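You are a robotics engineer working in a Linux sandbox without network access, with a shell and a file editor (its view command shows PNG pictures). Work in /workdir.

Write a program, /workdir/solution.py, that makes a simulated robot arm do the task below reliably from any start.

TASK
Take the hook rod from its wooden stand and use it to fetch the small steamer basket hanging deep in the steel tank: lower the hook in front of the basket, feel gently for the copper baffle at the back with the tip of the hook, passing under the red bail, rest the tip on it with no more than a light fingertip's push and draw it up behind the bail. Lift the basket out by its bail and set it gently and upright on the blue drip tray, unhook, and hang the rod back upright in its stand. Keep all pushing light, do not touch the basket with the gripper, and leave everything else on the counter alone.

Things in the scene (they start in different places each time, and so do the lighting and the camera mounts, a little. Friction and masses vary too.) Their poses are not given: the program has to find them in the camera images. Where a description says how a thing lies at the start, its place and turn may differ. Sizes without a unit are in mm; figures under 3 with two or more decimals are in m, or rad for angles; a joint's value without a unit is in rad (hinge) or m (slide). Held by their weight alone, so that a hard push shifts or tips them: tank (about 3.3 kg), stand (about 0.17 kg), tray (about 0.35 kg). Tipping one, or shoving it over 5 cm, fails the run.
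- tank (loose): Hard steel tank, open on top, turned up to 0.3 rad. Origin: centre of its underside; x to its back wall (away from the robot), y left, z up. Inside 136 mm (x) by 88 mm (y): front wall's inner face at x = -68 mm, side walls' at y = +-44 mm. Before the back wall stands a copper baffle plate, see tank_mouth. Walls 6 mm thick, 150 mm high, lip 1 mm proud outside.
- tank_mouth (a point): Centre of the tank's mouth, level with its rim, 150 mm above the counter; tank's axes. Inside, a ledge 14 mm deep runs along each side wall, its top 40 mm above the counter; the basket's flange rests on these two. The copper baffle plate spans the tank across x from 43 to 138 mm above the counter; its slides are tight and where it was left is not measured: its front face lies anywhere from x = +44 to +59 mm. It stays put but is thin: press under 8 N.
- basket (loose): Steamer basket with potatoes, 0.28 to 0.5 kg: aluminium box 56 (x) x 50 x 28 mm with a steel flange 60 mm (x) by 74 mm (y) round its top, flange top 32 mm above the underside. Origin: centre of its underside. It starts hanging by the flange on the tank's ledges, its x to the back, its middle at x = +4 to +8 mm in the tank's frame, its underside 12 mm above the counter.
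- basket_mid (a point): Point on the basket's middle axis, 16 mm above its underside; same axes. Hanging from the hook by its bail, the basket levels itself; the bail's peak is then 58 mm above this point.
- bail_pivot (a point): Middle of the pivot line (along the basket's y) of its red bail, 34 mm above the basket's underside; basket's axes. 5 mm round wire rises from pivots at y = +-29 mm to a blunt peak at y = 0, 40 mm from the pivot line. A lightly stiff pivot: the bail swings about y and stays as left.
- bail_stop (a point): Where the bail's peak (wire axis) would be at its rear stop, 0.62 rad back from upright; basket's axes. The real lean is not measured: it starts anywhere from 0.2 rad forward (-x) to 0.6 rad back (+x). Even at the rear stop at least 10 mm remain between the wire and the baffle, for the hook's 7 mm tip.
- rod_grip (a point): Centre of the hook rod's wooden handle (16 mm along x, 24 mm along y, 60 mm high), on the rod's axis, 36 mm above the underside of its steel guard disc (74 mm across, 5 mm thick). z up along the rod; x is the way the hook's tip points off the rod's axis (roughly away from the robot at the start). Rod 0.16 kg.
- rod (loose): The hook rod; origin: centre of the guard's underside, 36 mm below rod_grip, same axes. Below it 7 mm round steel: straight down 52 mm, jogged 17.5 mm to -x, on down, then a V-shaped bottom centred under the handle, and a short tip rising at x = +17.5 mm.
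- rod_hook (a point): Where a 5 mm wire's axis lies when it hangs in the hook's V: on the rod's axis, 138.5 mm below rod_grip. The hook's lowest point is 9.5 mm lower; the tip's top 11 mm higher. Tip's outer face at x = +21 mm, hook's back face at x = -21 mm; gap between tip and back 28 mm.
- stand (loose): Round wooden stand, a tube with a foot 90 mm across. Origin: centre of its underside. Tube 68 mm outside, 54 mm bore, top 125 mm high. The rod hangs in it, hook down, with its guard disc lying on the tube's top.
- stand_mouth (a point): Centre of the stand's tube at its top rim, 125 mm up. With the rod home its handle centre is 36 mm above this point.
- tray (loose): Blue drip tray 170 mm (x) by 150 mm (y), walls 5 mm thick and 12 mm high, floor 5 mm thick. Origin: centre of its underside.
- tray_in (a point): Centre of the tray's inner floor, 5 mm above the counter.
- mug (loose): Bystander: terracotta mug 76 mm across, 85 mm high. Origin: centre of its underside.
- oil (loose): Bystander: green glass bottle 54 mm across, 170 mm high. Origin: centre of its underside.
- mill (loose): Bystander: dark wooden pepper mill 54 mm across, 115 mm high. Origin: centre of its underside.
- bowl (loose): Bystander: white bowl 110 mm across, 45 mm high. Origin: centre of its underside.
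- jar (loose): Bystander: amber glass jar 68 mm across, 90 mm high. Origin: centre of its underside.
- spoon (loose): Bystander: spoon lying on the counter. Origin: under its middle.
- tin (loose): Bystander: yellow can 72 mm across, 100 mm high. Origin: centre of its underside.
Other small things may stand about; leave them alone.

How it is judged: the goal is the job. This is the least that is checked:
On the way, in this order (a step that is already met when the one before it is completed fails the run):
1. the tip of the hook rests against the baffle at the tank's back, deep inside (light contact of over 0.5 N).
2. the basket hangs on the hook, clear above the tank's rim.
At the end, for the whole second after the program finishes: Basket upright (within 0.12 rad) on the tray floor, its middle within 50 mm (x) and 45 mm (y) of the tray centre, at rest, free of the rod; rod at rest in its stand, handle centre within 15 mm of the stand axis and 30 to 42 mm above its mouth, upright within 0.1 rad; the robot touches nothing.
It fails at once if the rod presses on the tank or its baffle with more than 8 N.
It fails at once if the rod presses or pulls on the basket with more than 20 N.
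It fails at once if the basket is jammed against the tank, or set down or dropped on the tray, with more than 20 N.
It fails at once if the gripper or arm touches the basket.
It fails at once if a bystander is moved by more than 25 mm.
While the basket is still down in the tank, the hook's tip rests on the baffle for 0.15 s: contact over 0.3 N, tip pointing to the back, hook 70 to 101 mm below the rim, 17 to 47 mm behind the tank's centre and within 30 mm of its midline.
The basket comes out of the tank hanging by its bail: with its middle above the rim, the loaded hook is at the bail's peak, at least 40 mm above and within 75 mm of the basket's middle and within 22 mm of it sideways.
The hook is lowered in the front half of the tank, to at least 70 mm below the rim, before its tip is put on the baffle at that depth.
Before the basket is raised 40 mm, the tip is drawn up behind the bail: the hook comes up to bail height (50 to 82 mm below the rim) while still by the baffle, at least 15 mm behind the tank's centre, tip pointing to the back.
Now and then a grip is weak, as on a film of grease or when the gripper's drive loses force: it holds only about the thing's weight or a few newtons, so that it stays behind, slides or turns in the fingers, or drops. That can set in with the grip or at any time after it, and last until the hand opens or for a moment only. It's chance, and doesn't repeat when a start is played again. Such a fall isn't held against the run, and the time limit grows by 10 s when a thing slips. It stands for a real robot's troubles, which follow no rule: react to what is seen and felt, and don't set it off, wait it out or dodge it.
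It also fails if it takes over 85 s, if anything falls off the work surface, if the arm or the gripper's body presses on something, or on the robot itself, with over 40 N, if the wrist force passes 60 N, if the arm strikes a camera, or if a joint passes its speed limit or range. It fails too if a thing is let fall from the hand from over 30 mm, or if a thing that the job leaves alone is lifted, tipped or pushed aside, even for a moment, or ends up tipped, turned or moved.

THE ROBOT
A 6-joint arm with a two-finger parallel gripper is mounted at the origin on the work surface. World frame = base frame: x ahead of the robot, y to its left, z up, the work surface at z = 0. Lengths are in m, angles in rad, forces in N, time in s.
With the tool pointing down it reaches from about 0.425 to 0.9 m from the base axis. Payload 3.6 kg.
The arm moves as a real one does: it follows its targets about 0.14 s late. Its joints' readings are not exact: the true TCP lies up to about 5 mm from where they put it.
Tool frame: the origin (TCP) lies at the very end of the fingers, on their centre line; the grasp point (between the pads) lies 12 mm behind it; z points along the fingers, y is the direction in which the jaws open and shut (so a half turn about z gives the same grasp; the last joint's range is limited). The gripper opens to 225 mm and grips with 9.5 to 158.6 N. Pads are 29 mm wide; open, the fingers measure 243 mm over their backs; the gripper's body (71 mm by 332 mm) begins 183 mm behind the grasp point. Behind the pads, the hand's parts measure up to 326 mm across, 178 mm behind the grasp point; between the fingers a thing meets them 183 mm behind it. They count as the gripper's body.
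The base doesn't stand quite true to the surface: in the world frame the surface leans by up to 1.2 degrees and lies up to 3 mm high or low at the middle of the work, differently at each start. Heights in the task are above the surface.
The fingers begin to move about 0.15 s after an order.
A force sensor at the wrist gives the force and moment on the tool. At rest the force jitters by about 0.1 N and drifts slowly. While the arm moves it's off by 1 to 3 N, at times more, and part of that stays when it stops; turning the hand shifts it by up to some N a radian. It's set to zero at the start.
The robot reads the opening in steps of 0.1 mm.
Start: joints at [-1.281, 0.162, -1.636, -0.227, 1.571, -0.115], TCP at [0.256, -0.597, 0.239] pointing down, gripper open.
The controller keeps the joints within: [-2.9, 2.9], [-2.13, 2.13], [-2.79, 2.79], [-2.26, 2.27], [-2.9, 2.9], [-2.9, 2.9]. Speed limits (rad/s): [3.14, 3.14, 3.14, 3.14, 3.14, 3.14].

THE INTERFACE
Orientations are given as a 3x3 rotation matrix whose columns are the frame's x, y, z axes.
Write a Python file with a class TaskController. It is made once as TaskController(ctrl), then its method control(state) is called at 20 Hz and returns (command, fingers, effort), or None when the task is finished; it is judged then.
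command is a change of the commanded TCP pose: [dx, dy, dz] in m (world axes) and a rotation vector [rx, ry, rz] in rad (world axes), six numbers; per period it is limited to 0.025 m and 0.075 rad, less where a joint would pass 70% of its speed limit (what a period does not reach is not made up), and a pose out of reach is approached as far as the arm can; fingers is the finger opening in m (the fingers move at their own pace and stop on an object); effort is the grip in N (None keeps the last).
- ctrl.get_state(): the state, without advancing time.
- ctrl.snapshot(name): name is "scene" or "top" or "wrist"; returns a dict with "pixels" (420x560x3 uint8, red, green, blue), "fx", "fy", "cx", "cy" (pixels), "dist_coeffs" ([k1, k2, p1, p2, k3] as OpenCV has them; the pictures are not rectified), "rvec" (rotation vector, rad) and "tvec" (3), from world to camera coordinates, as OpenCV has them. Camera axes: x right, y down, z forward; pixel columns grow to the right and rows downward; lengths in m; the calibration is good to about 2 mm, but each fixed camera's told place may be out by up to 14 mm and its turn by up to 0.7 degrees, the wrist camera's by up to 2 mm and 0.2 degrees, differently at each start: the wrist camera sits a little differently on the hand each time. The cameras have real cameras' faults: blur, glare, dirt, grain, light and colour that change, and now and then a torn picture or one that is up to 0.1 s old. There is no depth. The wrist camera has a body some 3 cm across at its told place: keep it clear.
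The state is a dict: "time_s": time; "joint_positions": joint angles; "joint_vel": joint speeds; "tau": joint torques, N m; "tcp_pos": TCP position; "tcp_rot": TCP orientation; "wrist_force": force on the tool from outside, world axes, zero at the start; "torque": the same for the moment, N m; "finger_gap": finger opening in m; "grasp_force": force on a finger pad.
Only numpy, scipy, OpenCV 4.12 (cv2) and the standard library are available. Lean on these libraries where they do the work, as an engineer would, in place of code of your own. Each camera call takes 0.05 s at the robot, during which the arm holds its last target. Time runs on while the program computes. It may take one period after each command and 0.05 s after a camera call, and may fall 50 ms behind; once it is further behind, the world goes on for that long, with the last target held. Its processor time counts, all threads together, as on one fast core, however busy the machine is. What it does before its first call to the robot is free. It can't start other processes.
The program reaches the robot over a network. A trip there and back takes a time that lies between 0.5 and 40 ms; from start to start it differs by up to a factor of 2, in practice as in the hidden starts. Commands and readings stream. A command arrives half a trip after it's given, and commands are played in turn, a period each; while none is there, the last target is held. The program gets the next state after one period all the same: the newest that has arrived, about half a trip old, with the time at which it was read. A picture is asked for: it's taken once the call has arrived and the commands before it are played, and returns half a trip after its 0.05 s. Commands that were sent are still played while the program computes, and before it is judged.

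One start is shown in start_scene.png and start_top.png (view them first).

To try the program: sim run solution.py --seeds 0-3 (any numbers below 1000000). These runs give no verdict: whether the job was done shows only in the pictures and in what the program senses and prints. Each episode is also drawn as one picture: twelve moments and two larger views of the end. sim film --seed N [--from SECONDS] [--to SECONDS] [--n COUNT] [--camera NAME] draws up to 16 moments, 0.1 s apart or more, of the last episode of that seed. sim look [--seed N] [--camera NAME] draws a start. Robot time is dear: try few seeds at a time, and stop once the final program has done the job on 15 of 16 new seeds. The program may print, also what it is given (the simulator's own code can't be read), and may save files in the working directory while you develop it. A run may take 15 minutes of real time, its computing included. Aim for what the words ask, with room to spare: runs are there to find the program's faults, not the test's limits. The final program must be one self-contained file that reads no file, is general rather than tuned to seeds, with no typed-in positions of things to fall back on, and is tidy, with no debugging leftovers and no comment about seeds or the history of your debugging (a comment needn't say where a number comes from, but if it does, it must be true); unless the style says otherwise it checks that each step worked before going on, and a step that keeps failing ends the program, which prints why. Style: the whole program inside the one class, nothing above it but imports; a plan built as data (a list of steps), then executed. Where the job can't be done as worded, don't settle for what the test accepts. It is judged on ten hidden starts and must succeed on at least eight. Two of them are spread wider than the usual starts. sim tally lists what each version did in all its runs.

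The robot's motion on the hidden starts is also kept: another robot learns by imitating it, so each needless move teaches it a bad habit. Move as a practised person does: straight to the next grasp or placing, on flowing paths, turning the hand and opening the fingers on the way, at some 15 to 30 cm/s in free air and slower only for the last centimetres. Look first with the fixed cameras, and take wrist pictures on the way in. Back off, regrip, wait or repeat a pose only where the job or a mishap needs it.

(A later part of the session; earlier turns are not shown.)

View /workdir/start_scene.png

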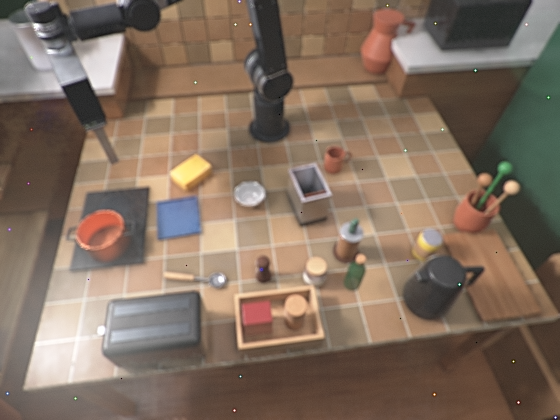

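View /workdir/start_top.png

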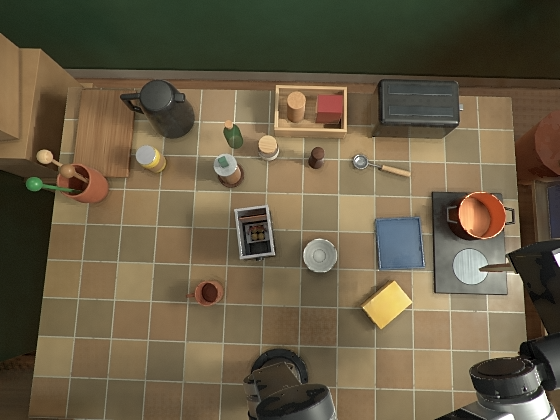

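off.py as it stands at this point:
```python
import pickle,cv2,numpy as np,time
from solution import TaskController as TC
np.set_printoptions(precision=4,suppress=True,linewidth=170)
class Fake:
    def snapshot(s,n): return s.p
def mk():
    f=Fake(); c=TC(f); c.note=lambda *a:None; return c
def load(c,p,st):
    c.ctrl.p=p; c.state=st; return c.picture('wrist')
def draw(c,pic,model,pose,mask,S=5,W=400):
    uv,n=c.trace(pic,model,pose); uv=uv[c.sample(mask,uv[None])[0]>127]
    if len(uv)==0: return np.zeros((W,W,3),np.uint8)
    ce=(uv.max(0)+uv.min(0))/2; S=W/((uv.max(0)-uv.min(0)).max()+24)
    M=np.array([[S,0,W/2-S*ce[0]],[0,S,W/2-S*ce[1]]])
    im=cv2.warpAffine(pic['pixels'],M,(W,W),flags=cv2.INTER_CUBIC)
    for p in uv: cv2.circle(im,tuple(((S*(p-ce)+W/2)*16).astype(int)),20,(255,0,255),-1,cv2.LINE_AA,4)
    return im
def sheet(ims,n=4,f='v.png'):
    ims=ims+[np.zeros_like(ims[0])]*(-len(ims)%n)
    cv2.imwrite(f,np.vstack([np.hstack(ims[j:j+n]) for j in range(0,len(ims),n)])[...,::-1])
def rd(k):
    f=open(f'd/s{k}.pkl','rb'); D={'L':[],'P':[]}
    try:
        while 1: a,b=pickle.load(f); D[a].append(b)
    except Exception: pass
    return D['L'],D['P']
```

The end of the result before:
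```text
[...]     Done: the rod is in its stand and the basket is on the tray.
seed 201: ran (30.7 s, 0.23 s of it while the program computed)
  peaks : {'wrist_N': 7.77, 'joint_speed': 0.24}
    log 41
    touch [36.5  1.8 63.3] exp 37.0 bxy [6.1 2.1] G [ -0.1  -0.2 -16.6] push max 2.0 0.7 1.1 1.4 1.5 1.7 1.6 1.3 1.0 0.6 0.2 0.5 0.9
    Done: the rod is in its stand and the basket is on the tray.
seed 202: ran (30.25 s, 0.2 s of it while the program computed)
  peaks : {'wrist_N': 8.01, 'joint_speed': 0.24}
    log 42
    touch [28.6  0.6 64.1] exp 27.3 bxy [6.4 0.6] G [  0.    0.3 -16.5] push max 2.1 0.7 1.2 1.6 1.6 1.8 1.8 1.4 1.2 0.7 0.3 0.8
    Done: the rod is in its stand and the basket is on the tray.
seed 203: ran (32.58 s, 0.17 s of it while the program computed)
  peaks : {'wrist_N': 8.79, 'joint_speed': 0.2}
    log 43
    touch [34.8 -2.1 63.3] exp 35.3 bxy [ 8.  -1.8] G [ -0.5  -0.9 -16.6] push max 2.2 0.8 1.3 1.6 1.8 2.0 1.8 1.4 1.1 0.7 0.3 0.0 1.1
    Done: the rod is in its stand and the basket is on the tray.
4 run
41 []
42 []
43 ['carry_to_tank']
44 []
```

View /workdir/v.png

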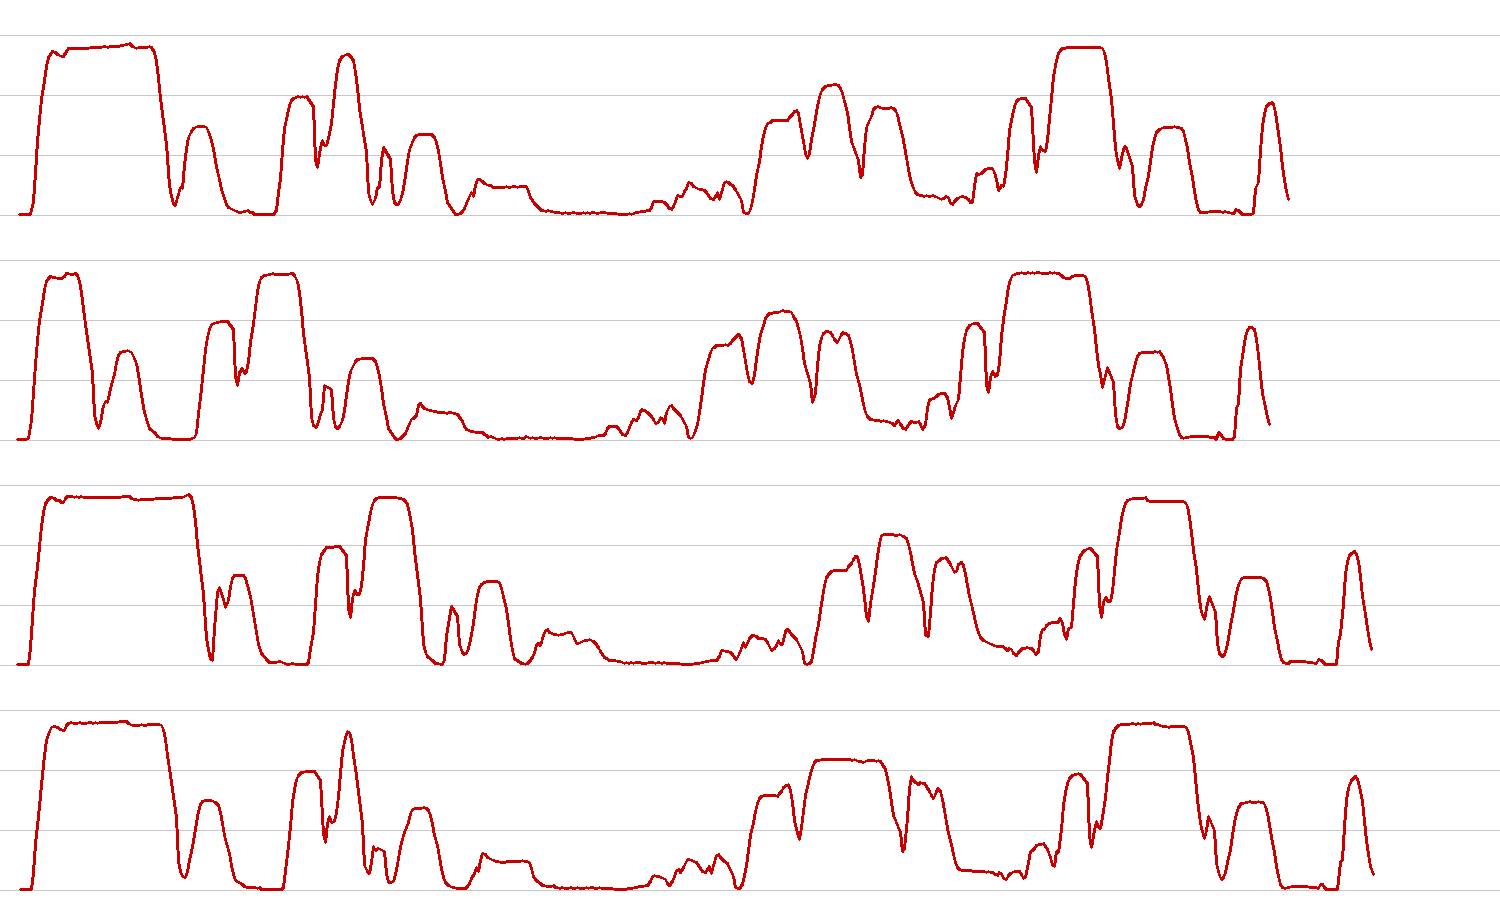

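```bash
cd /workdir; python3 - <<'E'
from off import *
for k in list(range(5,17))+list(range(33,45)):
    L,P=rd(k); S=[l for l in L if l[3]=='set_down']; F=np.array([l[0]['wrist_force'][2] for l in S]); Z=np.array([l[2][2] for l in S])*1e3
    j=np.argmax(Z<135); lo=np.median(F[max(j-8,0):j]); m=np.convolve(F,np.ones(3)/3)[:len(F)]-lo; i=np.argmax((F>F[-3:].mean()-1.3)&(Z<95))
    print('%d: %.1f/%.1f'%(k,m[j+2:i].max(),m[i+3:].max()),end='  ')
E
echo; sed -n '1,135p;400,800p' solution.py; awk 'length>120' solution.py | wc -l
```

```text
5: 0.6/4.7  6: 0.6/4.9  7: 0.8/4.1  8: 1.1/4.2  9: 0.5/4.5  10: 0.8/4.3  11: 0.9/4.2  12: 0.7/5.0  13: 0.5/4.0  14: 0.5/3.6  15: 0.6/4.1  16: 1.0/3.8  33: 0.6/3.2  34: 0.8/3.9  35: 0.7/4.8  36: 1.2/4.7  37: 0.3/3.8  38: 1.1/5.2  39: 0.5/3.8  40: 1.6/4.2  41: 0.8/4.1  42: 0.7/4.4  43: 0.8/4.6  44: 0.5/4.6  
from collections import Counter, deque

import cv2
import numpy as np
from scipy.optimize import approx_fprime, least_squares
from scipy.spatial.transform import Rotation


class TaskController:
    """Fetch the steamer basket from the tank with the hook rod, then hang the rod back.

    Poses are 4x4 matrices. The hand's frame is the tool frame flipped to z up, so that it
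    matches the held rod's. Steps are generators that yield once per control period.
    """

    DT = 0.05
    FLIP = np.diag([1.0, -1.0, -1.0])
    CAMERA = np.array([0.0966, 0.0082, 0.2938])  # wrist camera in the hand's frame
    LEVER = 0.48          # force sensor to the hook's tip
    NEAR_BASE = 0.44      # paths keep this far from the base axis
    FAST = 0.28
    OPEN = 0.07
    EFFORT = 90.0

    RIM = 0.150
    STAND_TOP = 0.125
    BAFFLE_RANGE = (0.044, 0.059)
    HOOK = 0.1025         # guard's underside to rod_hook
    TIP = 0.021           # rod's axis to the tip's outer face
    GRIP_HEIGHT = 0.016   # fingertips above the guard's underside
    FRONT = -0.036        # hook's x in the tank, between the front wall and the bail
    UNDER_BAIL = 0.059    # hook's height, between the flange and the bail
    HANG = 0.074          # hook above the hanging basket's underside
    TRAVEL = 0.2          # height of the empty hook on its way over the counter
    PUSH = 1.6            # force of the tip on the baffle

    # How an edge's inside differs from its outside, in red, green, blue and log(green / red).
    ANY = (0, 0, 0, 0)
    BRIGHT = (0.6, 0.6, 0.6, 0)
    DARK = (-0.6, -0.6, -0.6, 0)
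    BLUE = (-1.5, 0, 1.5, 0)
    GREEN = (0, 0, 0, 300)

    class Setback(Exception):
        """A check failed; `remedy` names the recovery, or is None if there is none."""

        def __init__(self, reason, remedy=None):
            super().__init__(reason)
            self.remedy = remedy

    def __init__(self, ctrl):
        self.ctrl = ctrl
        take = [self.reach_rod, self.grip_rod, self.draw_rod]
        fetch = [self.carry_to_tank, self.lower_hook, self.feel_baffle, self.draw_up, self.lift_basket]
        deliver = [self.carry_to_tray, self.set_down, self.unhook]
        hang = [self.carry_to_stand, self.seat_rod, self.release]
        rest = fetch + deliver + hang + [self.withdraw]
        self.plan = [self.survey] + take + rest
        self.remedies = {    # each replaces what is left of the plan
            "survey": self.plan,
            "next place": take + rest,
            "take again": [self.release] + take + rest,
            "reseat": [self.take_stock] + hang[1:] + take + rest,
            "regrip": [self.take_stock, self.back_out] + hang + take + rest,
            "fetch again": [self.take_stock, self.back_out] + rest,
            "unhook again": deliver[1:] + hang + [self.withdraw],
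            "hang again": [self.take_stock, self.back_out] + hang + [self.withdraw],
            "let go": [self.release, self.withdraw],
        }
        self.state = self.target = None
        self.strokes = []
        self.wrenches = deque(maxlen=20)
        self.fingers = self.OPEN
        self.tank = self.tray = self.stand = self.rod = None
        self.grip = self.grip_seen = None    # the rod in the hand's frame; the same as last fitted
        self.rod_places = []
        self.holding = self.slipped = self.under_bail = self.delivered = self.basket_seen = False
        self.basket_xy = np.array([0.006, 0.0])
        self.baffle_x = None
        self.unloaded = None
        self.steps = self.execute()

    # ------------------------------------------------------------------ running the plan

    def control(self, state):
        self.state = state
        self.wrenches.append(np.r_[state["wrist_force"], state["torque"]])
        if self.target is None:
            self.target = self.coords(self.hand())
        if next(self.steps, "done") == "done":
            return None
        before = self.target
        self.target = before + sum(stroke.pop(0) for stroke in self.strokes)
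        self.strokes = [stroke for stroke in self.strokes if stroke]
        turn = Rotation.from_euler("xyz", self.target[3:]) * Rotation.from_euler("xyz", before[3:]).inv()
        return np.r_[self.target[:3] - before[:3], turn.as_rotvec()], self.fingers, self.EFFORT

    def execute(self):
        todo, failures = deque(self.plan), Counter()
        while todo:
            step = todo.popleft()
            try:
                for _ in step():
                    yield
                    if self.holding and self.state["finger_gap"] < 0.012:
                        raise self.rod_lost()
            except self.Setback as setback:
                self.halt()
                failures[step] += 1
                print(f"{self.state['time_s']:.1f} s, {step.__name__}: {setback}")
                if setback.remedy is None or failures[step] > 3:
                    print("Stopping: the job is not finished.")
                    return
                todo = deque(self.remedies[setback.remedy])
        print("Done: the rod is in its stand and the basket",
              "is on the tray." if self.basket_seen else "was set down, but could not be seen on the tray.")

    def rod_lost(self):
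        self.holding = False
        if not self.over_stand():
            return self.Setback("the rod has fallen away from its stand, where it cannot be picked up safely")
        return self.Setback("the rod has left the fingers", "let go" if self.delivered else "take again")

    # ------------------------------------------------------------------ geometry

    @staticmethod
    def pose(xyz=(0, 0, 0), angles=(0, 0, 0)):
        """One pose, or a stack of poses if given rows of positions and angles."""
        m = np.zeros(np.shape(xyz)[:-1] + (4, 4))
        m[..., :3, :3] = Rotation.from_euler("xyz", angles).as_matrix()
        m[..., :3, 3] = xyz
        m[..., 3, 3] = 1
        return m

    @staticmethod
        lean = np.arange(-0.002, 0.0021, 0.001)
        ahead = self.pose(pose[:3, 3])
        handle = self.best_of(pic, mask, top, ahead @ self.shifts(x=lean, y=lean, yaw=np.arange(-1.5, 1.51, 0.06)))
        handle, hits = self.fit(pic, mask, top, handle, (0.002, 0.002, 0.002, 0.001, 0.001, 0.2))
        return self.pose(pose[:3, 3], (0, 0, self.coords(handle)[5])) if self.share(hits) > 0.5 else None

    def find_tank(self, pic):
        mask, rough = self.clear_view(pic, True), self.rim_outline(5)
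        pose = self.search(pic, mask, rough, self.tank, 0.03)
        near = np.arange(-0.003, 0.0031, 0.0015)
        pose = self.best_of(pic, mask, rough, pose @ self.shifts(x=near, y=near, yaw=np.arange(-0.09, 0.1, 0.03)))
        pose, hits = self.fit(pic, mask, self.rim_outline(20), pose, (0.02, 0.02, 0.02, 0.012, 0.012, 0.3))
        back, left, _, right = (self.share(side) for side in hits.reshape(2, 4, -1).swapaxes(0, 1))
        if back < 0.75 or min(left, right) < 0.45 or self.share(hits) < 0.7:
            return None
        return self.level(pose, self.RIM)

    def find_flange(self, pic, pose, reach):
        mask = self.clear_view(pic, True)
        pose = self.search(pic, mask, self.rectangle(0.03, 0.037, 0.032, 8), pose, reach)
        pose, hits = self.fit(pic, mask, self.rectangle(0.03, 0.037, 0.032, 14), pose,
                              (0.005, 0.005, 0.004, 0.001, 0.001, 0.05))
        return pose if self.share(hits) > 0.6 else None

    def find_baffle(self, pic):
        """The x of the baffle's front face: the first copper strip from the front, at its top edge."""
        xs = np.arange(0.036, 0.066, 0.00025)
        x, y = np.meshgrid(xs, np.linspace(-0.03, 0.03, 25), indexing="ij")
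        uv = self.project(pic, self.place(self.tank, np.stack([x, y, np.full_like(x, 0.138)], -1).reshape(-1, 3)))
        colours = np.median(self.sample(pic["image"], uv.reshape(*x.shape, 2)), axis=1)
        copper = colours[:, 0] - colours[:, 2]
        copper -= copper[:12].mean()
        edge = xs[np.argmax(copper > 0.45 * copper.max())] - 0.001
        return edge if copper.max() > 12 and 0.04 < edge < 0.062 else None

    def find_tray(self, pic):
        mask, edge = self.clear_view(pic, True), self.rectangle(0.085, 0.075, 0.012, 12, self.BLUE)
        pose = self.search(pic, mask, edge[::2], self.tray, 0.024)
        pose, hits = self.fit(pic, mask, edge, pose, (0.01, 0.01, 0.001, 0.001, 0.001, 0.2))
        return self.pose((*pose[:2, 3], self.tray[2, 3]), (0, 0, self.coords(pose)[5])) if self.share(hits) > 0.5 else None

    def find_stand(self, pic):
        mask = self.clear_view(pic, True)
        mouth = np.vstack([self.circle(0.027, self.STAND_TOP, 48), self.circle(0.034, self.STAND_TOP, 48),
                           self.circle(0.045, 0.006, 48)[np.r_[-12:13]]])
        pose = self.search(pic, mask, mouth[::2], self.stand, 0.021)
        pose, hits = self.fit(pic, mask, mouth, pose, (0.005, 0.005, 0.0005, 0.01, 0.01, 0.001))
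        return self.level(pose, self.STAND_TOP) if self.share(hits) > 0.6 else None

    def find_held_rod(self, pic, grip, anywhere=False):
        """The rod in the hand's frame; between flat pads it can only slide and pitch."""
        mask, outline = self.clear_view(pic, False), self.held_outline()
        pose = pic["hand"] @ grip
        steel = self.project(pic, self.place(pose, self.circle(0.026, 0.005, 24)[np.r_[-4:5], :3]))
        floor = np.median(self.sample(pic["image"], steel[None])[..., 3])    # only greener than steel counts
        pic = dict(pic, image=np.maximum(pic["image"], np.float32([0, 0, 0, floor])))
        if anywhere:
            slides = self.shifts(x=np.arange(-0.012, 0.0121, 0.0015), z=np.arange(-0.048, 0.0121, 0.004),
                                 pitch=np.arange(-0.36, 0.37, 0.03))
            middle = self.pose((0, grip[1, 3], 0.02))
            pose = self.best_of(pic, mask, outline[::2], pic["hand"] @ middle @ slides @ self.pose((0, 0, -0.036)))
        freedom = (0.003, 0.001, 0.004 if anywhere else 0.002, 0.002, 0.04, 0.002)
        pose, hits = self.fit(pic, mask, outline, pose, freedom)
        return np.linalg.inv(pic["hand"]) @ pose if self.share(hits) > 0.55 else None

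    def look(self, find, sidestep=False):
        """Take wrist pictures until one shows the thing; returns the finding, or None, and the picture."""
        for attempt in range(4):
            pic = self.picture()
            found = find(pic)
            if found is not None:
                break
            if sidestep and attempt:    # out from behind glare or dirt on the lens
                self.stroke((0, 0.015 * (-2) ** (attempt - 1), 0.01), 0.1)
            yield
            yield from self.settle()
        return found, pic

    def rod_shifted(self, pic):
        """Whether the rod has moved in the fingers; if so, its new place in the hand is adopted."""
        def moved(grip):
            marks = [(0.037, 0, 0.003), (-0.008, 0, 0.065)]
            now, then = (self.project(pic, self.place(pic["hand"] @ g, marks)) for g in (grip, self.grip_seen))
            return (np.abs(now - then)[:, 1] > (4.0, 2.5)).any()

        grip = self.find_held_rod(pic, self.grip_seen)
        if grip is not None and not moved(grip):
            return False
        grip = self.find_held_rod(self.picture(), self.grip_seen, anywhere=True)
        if grip is None or not moved(grip):
            return False
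        self.grip = grip @ np.linalg.inv(self.grip_seen) @ self.grip
        self.grip_seen, self.slipped = grip, True
        return True

    def check_grip(self, pic=None):
        if (pic is not None and self.rod_shifted(pic)) or self.slipped or self.grip_is_weak():
            self.slipped = True
            raise self.Setback("the grip is weak or the rod has slipped", "reseat" if self.over_stand() else "regrip")

    # ------------------------------------------------------------------ steps

    def survey(self):
        """Find the tank, the tray and the rod in plan views made from the fixed cameras."""
        top, scene = self.picture("top"), self.picture("scene")
        cell = 0.003
        xs, ys = np.meshgrid(np.arange(0.22, 0.9, cell), np.arange(-0.6, 0.6, cell), indexing="ij")
        u, v = np.meshgrid(*[np.arange(-42, 43) * cell] * 2, indexing="ij")
        radius = np.hypot(u, v)
        in_reach = (xs > 0.3) & (xs < 0.8) & (abs(ys) < 0.5) & (np.hypot(xs, ys) < 0.87)

        def plan_view(pic, weights, z):
            uv = self.project(pic, np.stack([xs, ys, np.full_like(xs, z)], -1)).astype(np.float32)
            tone = cv2.log(pic["image"][..., :3] + 20) @ np.float32(weights)
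            return cv2.remap(tone, uv, None, cv2.INTER_LINEAR, borderMode=cv2.BORDER_REPLICATE)

        def band(distance, low, high, part=1):
            weights = part * (np.clip(0.5 + (high - distance) / cell, 0, 1) - np.clip(0.5 + (low - distance) / cell, 0, 1))
            return weights / weights.sum()

        def box(half_x, half_y, yaw):
            cos, sin = np.cos(yaw), np.sin(yaw)
            return np.maximum(abs(u * cos + v * sin) - half_x, abs(v * cos - u * sin) - half_y)

        def match(view, kernel):
            return cv2.filter2D(view, -1, np.float32(kernel)) * in_reach

        def best(scores, yaws, z, least, what):
            k, i, j = np.unravel_index(np.argmax(scores), np.shape(scores))
            if scores[k][i, j] < least:
                raise self.Setback(f"cannot find the {what}", "survey")
            return self.pose((xs[i, j], ys[i, j], z), (0, 0, yaws[k]))

        grey, blue, green = (1 / 3, 1 / 3, 1 / 3), (-1, 0, 1), (-1, 1, 0)
        view, yaws = plan_view(top, grey, self.RIM), np.arange(-0.5, 0.51, 0.1)
        rims = [band(d, 0, 0.007) - band(d, -0.014, -0.002) / 2 - band(d, 0.009, 0.015) / 2
                for d in (box(0.068, 0.044, yaw) for yaw in yaws)]
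        self.tank = best([match(view, k) for k in rims], yaws, 0, 0.1, "tank")

        view, yaws = plan_view(top, blue, 0.008), np.arange(-0.7, 0.71, 0.1)
        trays = [band(d, -0.02, 0) - band(d, 0, 0.012) for d in (box(0.085, 0.075, yaw) for yaw in yaws)]
        self.tray = best([match(view, k) for k in trays], yaws, 0, 0.12, "tray")

        view = plan_view(top, blue, 0.13)
        sectors = [np.cos(np.arctan2(v, u) - k * np.pi / 4) > np.cos(np.pi / 8) for k in range(8)]
        disc = np.sort([match(view, band(radius, 0.025, 0.035, s) - band(radius, 0.039, 0.049, s)) for s in sectors], 0)[1]
        spot = band(radius, -1, 0.01) - band(radius, 0.02, 0.03)
        handle = np.minimum(match(plan_view(top, green, 0.18), spot), match(plan_view(top, (-1, 2, -1), 0.18), spot))
        vote = match(plan_view(scene, green, 0.175), band(radius, -1, 0.012) - band(radius, 0.03, 0.045))
        vote = cv2.dilate(vote, cv2.getStructuringElement(cv2.MORPH_ELLIPSE, (25, 25)))
        score = np.cbrt(disc.clip(0) * handle.clip(0) * vote.clip(0.05))
        self.rod_places = [best([score], [0], self.STAND_TOP, 0.04, "rod")]
        for _ in range(2):
            x, y = self.rod_places[-1][:2, 3]
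            score[np.hypot(xs - x, ys - y) < 0.05] = 0
            self.rod_places.append(best([score], [0], self.STAND_TOP, 0, "rod"))
        yield

    def reach_rod(self):
        """Come in over the handle, find it, and sink the open fingers round it."""
        first = self.rod is None
        guess = self.rod_places.pop(0) if first else self.rod
        if first:
            self.glide(self.coords(guess @ self.pose((0, 0, 0.125))))
            yield from self.follow(0.1)
        above, _ = yield from self.look(lambda pic: self.find_rod(pic, guess), sidestep=first)
        if above is None:
            raise self.Setback("cannot see the rod in its stand", "next place" if first and self.rod_places else None)
        if first:
            for thing in (self.tank, self.tray):    # the top camera's error is much the same all over
                thing[:2, 3] += (above - guess)[:2, 3]
        self.rod = above
        height = self.goal()[2] - above[2, 3]
        self.glide(self.coords(above @ self.pose((0, 0, height))), 0.2, 0.8)
        self.stroke((0, 0, self.GRIP_HEIGHT - height), 0.15, 0.35)
        yield from self.settle(0.003, self.guard(4, 12, "the fingers met something", "take again"))
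        close, _ = yield from self.look(lambda pic: self.find_rod(pic, above, 0.009, turn=False))
        if close is not None:
            close[2, 3] = (close[2, 3] + above[2, 3]) / 2
            self.rod = close

    def grip_rod(self):
        """Close on the handle and note where the rod sits in the hand."""
        self.glide(self.coords(self.rod @ self.pose((0, 0, self.GRIP_HEIGHT))), 0.03)
        self.fingers = 0.0
        for _ in range(24):
            yield
            if not (self.grip_is_weak() or self.moving()):
                break
        if self.grip_is_weak() or not 0.02 < self.state["finger_gap"] < 0.027:
            raise self.Setback("no firm grip on the handle", "take again")
        self.stand = self.rod @ self.pose((0, 0, -self.STAND_TOP))
        x, _, z = (np.linalg.inv(self.hand()) @ self.rod)[:3, 3]
        self.grip_seen, _ = yield from self.look(lambda pic: self.find_held_rod(pic, self.pose((x, 0, z))))
        if self.grip_seen is None:
            raise self.Setback("cannot see the rod in the hand", "take again")
        self.grip = self.pose((x, self.grip_seen[1, 3], z))
        self.holding, self.slipped = True, False

    def draw_rod(self):
        """Raise the rod straight out of its stand and note where the stand is."""
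        self.stroke((0, 0, self.TRAVEL - self.hook_in(self.stand)[2]), 0.2, 0.45)
        yield from self.follow(0.35, self.check_grip)
        pic = self.picture()
        self.check_grip(pic)
        stand = self.find_stand(pic)    # the rod need not have hung in its middle
        if stand is not None:
            self.stand[:2, 3] = stand[:2, 3]

    def carry_to_tank(self):
        """Bring the hook over the tank's front half; go on when two sightings of the rim agree."""
        self.glide(self.hook_at(self.tank, self.FRONT, 0, self.TRAVEL))
        yield from self.follow(0.1)
        for sighting in range(5):
            tank, pic = yield from self.look(self.find_tank, sidestep=True)
            if tank is None:
                raise self.Setback("cannot see the tank's rim")
            self.check_grip(pic)
            self.tank, change = tank, np.linalg.norm((tank - self.tank)[:2, 3])
            if sighting and change < 0.006:
                return
            self.glide(self.hook_at(tank, self.FRONT, 0, self.RIM + 0.025), 0.1, 0.4)
            yield from self.follow(0.0 if sighting else 0.1)
        raise self.Setback("the sightings of the tank disagree")

    def lower_hook(self):
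        """Lower the hook in front of the basket and find the basket and the baffle from there."""
        height = self.hook_goal_height(self.tank)
        self.glide(self.hook_at(self.tank, self.FRONT, 0, height), 0.05)
        self.glide(self.hook_at(self.tank, self.FRONT, 0, self.UNDER_BAIL + 0.005), 0.14, 0.35)
        yield from self.settle(0.0015, self.guard(2.5, 7, "the hook met something on its way down", "fetch again"))
        tank, pic = yield from self.look(self.find_tank)
        if tank is not None and np.linalg.norm((tank - self.tank)[:2, 3]) < 0.007:
            self.tank = tank
        self.check_grip(pic)
        basket = self.find_flange(pic, self.tank @ self.pose((0.006, 0, 0.012)), 0.006)
        if basket is not None:
            self.basket_xy = np.clip((np.linalg.inv(self.tank) @ basket)[:2, 3], (0.002, -0.005), (0.008, 0.005))
        self.baffle_x = self.find_baffle(pic)

    def feel_baffle(self):
        """Pass under the bail, creep up to the baffle and rest the tip on it."""
        nearest, furthest = np.subtract(self.BAFFLE_RANGE if self.baffle_x is None else (self.baffle_x,) * 2, self.TIP)
        self.unloaded, self.under_bail = self.wrench(2), True
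        self.stroke((0, 0, -0.005), 0.007)
        self.glide(self.hook_at(self.tank, nearest - 0.007, self.basket_xy[1], self.UNDER_BAIL), 0.045, 0.12)
        yield from self.follow(0.2, self.guard(1.3, 5, "the hook met something before the baffle", "fetch again"))

        # The creep rises a little, so that the wrist joint has already reversed for the draw upwards:
        # reversing against its friction with the tip on the baffle would jolt the push.
        back, up = self.tank[:3, 0], self.tank[:3, 2]
        self.stroke(0.001 * back + 0.0012 * up, 0.004)
        rested, risen = 0, 0.0
        while rested < 6:
            yield
            push = self.tip_push(self.unloaded)
            if self.hook_in(self.tank)[0] > furthest + 0.008:
                self.check_grip(self.picture())
                raise self.Setback("the tip did not find the baffle", "fetch again")
            if push < 0.7 or self.moving(0.3):
                rise = 0.0015 * (risen < 0.0035)
                risen += rise * self.DT
                self.nudge(0.003 * back + rise * up)
                rested = 0
            else:
                self.halt()
                rested += 1
        if self.hook_in(self.tank)[0] < 0.017:
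            raise self.Setback("the tip stopped short of the baffle", "fetch again")

    def draw_up(self):
        """Slide the tip up the baffle under a light push until it stands behind the bail."""
        back, up = self.tank[:3, 0], self.tank[:3, 2]
        for tick in range(80):
            if self.hook_in(self.tank)[2] > 0.070:
                return
            push = self.tip_push(self.unloaded)
            rise = min(0.002 * (tick + 1), 0.016) * (push < 5)
            self.nudge(np.clip(0.0007 * (self.PUSH - push), -0.004, 0.001) * back + rise * up)
            yield
        raise self.Setback("the tip sticks on the baffle", "fetch again")

    def lift_basket(self):
        """Bring the bail upright, take the basket's weight, and raise it clear of the rim."""
        self.check_grip()
        x, y = self.basket_xy
        jam = self.guard(5, 11, "the basket is caught in the tank", "fetch again")
        self.glide(self.hook_at(self.tank, x, y, 0.080), 0.04, 0.12)
        yield from self.follow(0.25, jam)
        self.glide(self.hook_at(self.tank, x, y, 0.103), 0.04, 0.2)
        yield from self.follow(0.0, jam)
        self.check_grip(self.picture())
        if (self.unloaded - self.wrench(4))[2] < 1.3:
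            self.under_bail = False
            raise self.Setback("the hook missed the bail", "fetch again")
        self.glide(self.hook_at(self.tank, x, 0, self.TRAVEL + self.HANG), 0.16, 0.35)
        yield from self.follow(0.45, jam)

    def carry_to_tray(self):
        """Carry the basket over to the tray and start it down, finding the tray on the way."""
        along = (self.tank - self.stand)[:3, 3]    # the counter's lean, from the stand to the tank
        beyond = (self.tray - self.tank)[:2, 3] @ along[:2] / (along[:2] @ along[:2])
        self.tray[2, 3] = self.tank[2, 3] + np.clip(beyond * along[2], -0.008, 0.008)
        self.glide(self.hook_at(self.over_tray(), 0, 0, self.TRAVEL + self.HANG), 0.22, 0.35)
        yield from self.follow(0.45)
        self.stroke((0, 0, 0.023 - self.TRAVEL), 0.18, 0.4)
        for _ in range(6):
            yield
        pic = self.picture()
        self.rod_shifted(pic)
        tray = self.find_tray(pic)
        if tray is not None:
            self.tray = tray

    def over_tray(self):
        """The tray's centre with the tank's heading: the basket need not be turned."""
        return self.pose(self.tray[:3, 3], (0, 0, self.coords(self.tank)[5]))

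    def set_down(self):
        """Lower the basket until the tray carries it, and the hook on until it is below the bail."""
        frame, landing = self.over_tray(), 0.005 + self.HANG
        self.glide(self.hook_at(frame, 0, 0, landing + 0.018), 0.1, 0.3)
        yield from self.follow(0.45)
        loaded = self.steady_lift()
        yield from self.follow(0.3)
        self.stroke((0, 0, -0.045), 0.03)
        while self.wrench(3)[2] - loaded < 1.7:
            if not self.moving():
                raise self.Setback("the basket did not land", "unhook again")
            yield
        self.halt()
        self.glide(self.hook_at(frame, 0, 0, self.hook_in(frame)[2] - 0.018), 0.03)
        yield from self.follow(0.1)

    def unhook(self):
        """Draw the hook out from under the bail and up; check that the basket has stayed."""
        frame = self.over_tray()
        self.stroke(-0.042 * frame[:3, 0], 0.08, 0.3)
        yield from self.follow(0.2)
        empty = self.steady_lift()
        self.glide(self.hook_at(frame, -0.042, 0, self.TRAVEL), 0.2, 0.45)
        yield from self.follow(0.35)
        basket, pic = yield from self.look(lambda pic: self.find_flange(pic, frame @ self.pose((0, 0, 0.005)), 0.018))
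        self.rod_shifted(pic)
        self.basket_seen = basket is not None
        if not self.basket_seen and empty - self.wrench(3)[2] > 1.8:
            raise self.Setback("the basket is still on the hook", "unhook again")
        self.under_bail, self.delivered = False, True

    def carry_to_stand(self):
        """Bring the hook over the stand's mouth; believe that it has moved only if two sightings agree."""
        self.glide(self.hook_at(self.stand, 0, 0, self.TRAVEL))
        yield from self.follow(0.3)
        self.glide(self.hook_at(self.stand, 0, 0, self.STAND_TOP + 0.04), 0.1, 0.4)
        yield from self.follow(0.1)
        last = self.stand
        for _ in range(3):
            stand, pic = yield from self.look(self.find_stand)
            if stand is None:
                break
            if np.linalg.norm((stand - last)[:2, 3]) < 0.004:
                self.stand[:2, 3] = stand[:2, 3]
                break
            last = stand
            yield from self.settle(0.001)
        self.rod_shifted(pic)

    def seat_rod(self):
        """Lower the hook into the tube until the guard lies on its top."""
        seated = self.STAND_TOP - self.HOOK
        doubt = 0.007 if self.slipped else 0.002
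        height = self.hook_goal_height(self.stand)
        self.glide(self.hook_at(self.stand, 0, 0, height), 0.05)
        if self.slipped:
            yield from self.follow()
        self.stroke((0, 0, min(seated + doubt - height, 0)), 0.15, 0.35)
        caught = self.guard(2.5, 7, "the hook caught on the stand", "hang again" if self.delivered else "regrip")
        yield from self.follow(0.4, caught)
        hanging = self.steady_lift()
        yield from self.follow()
        self.stroke((0, 0, -2 * doubt), 0.005)
        while self.moving() and self.wrench()[2] - hanging < 1.5:
            yield
        self.halt()
        if self.hook_in(self.stand)[2] > seated + 0.015:
            raise self.Setback("the guard is not down on the stand", "hang again" if self.delivered else "regrip")
        self.rod = self.stand @ self.pose((0, 0, self.STAND_TOP))

    def release(self):
        self.holding = False
        self.fingers = self.OPEN
        for _ in range(30):
            if self.state["finger_gap"] > 0.04:
                return
            yield
        raise self.Setback("the fingers do not open")

    def withdraw(self):
        """Lift the fingers clear and check that the rod is home."""
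        self.glide(self.coords(self.rod @ self.pose((0, 0, 0.11))), 0.2)
        yield from self.settle(0.004)
3
```

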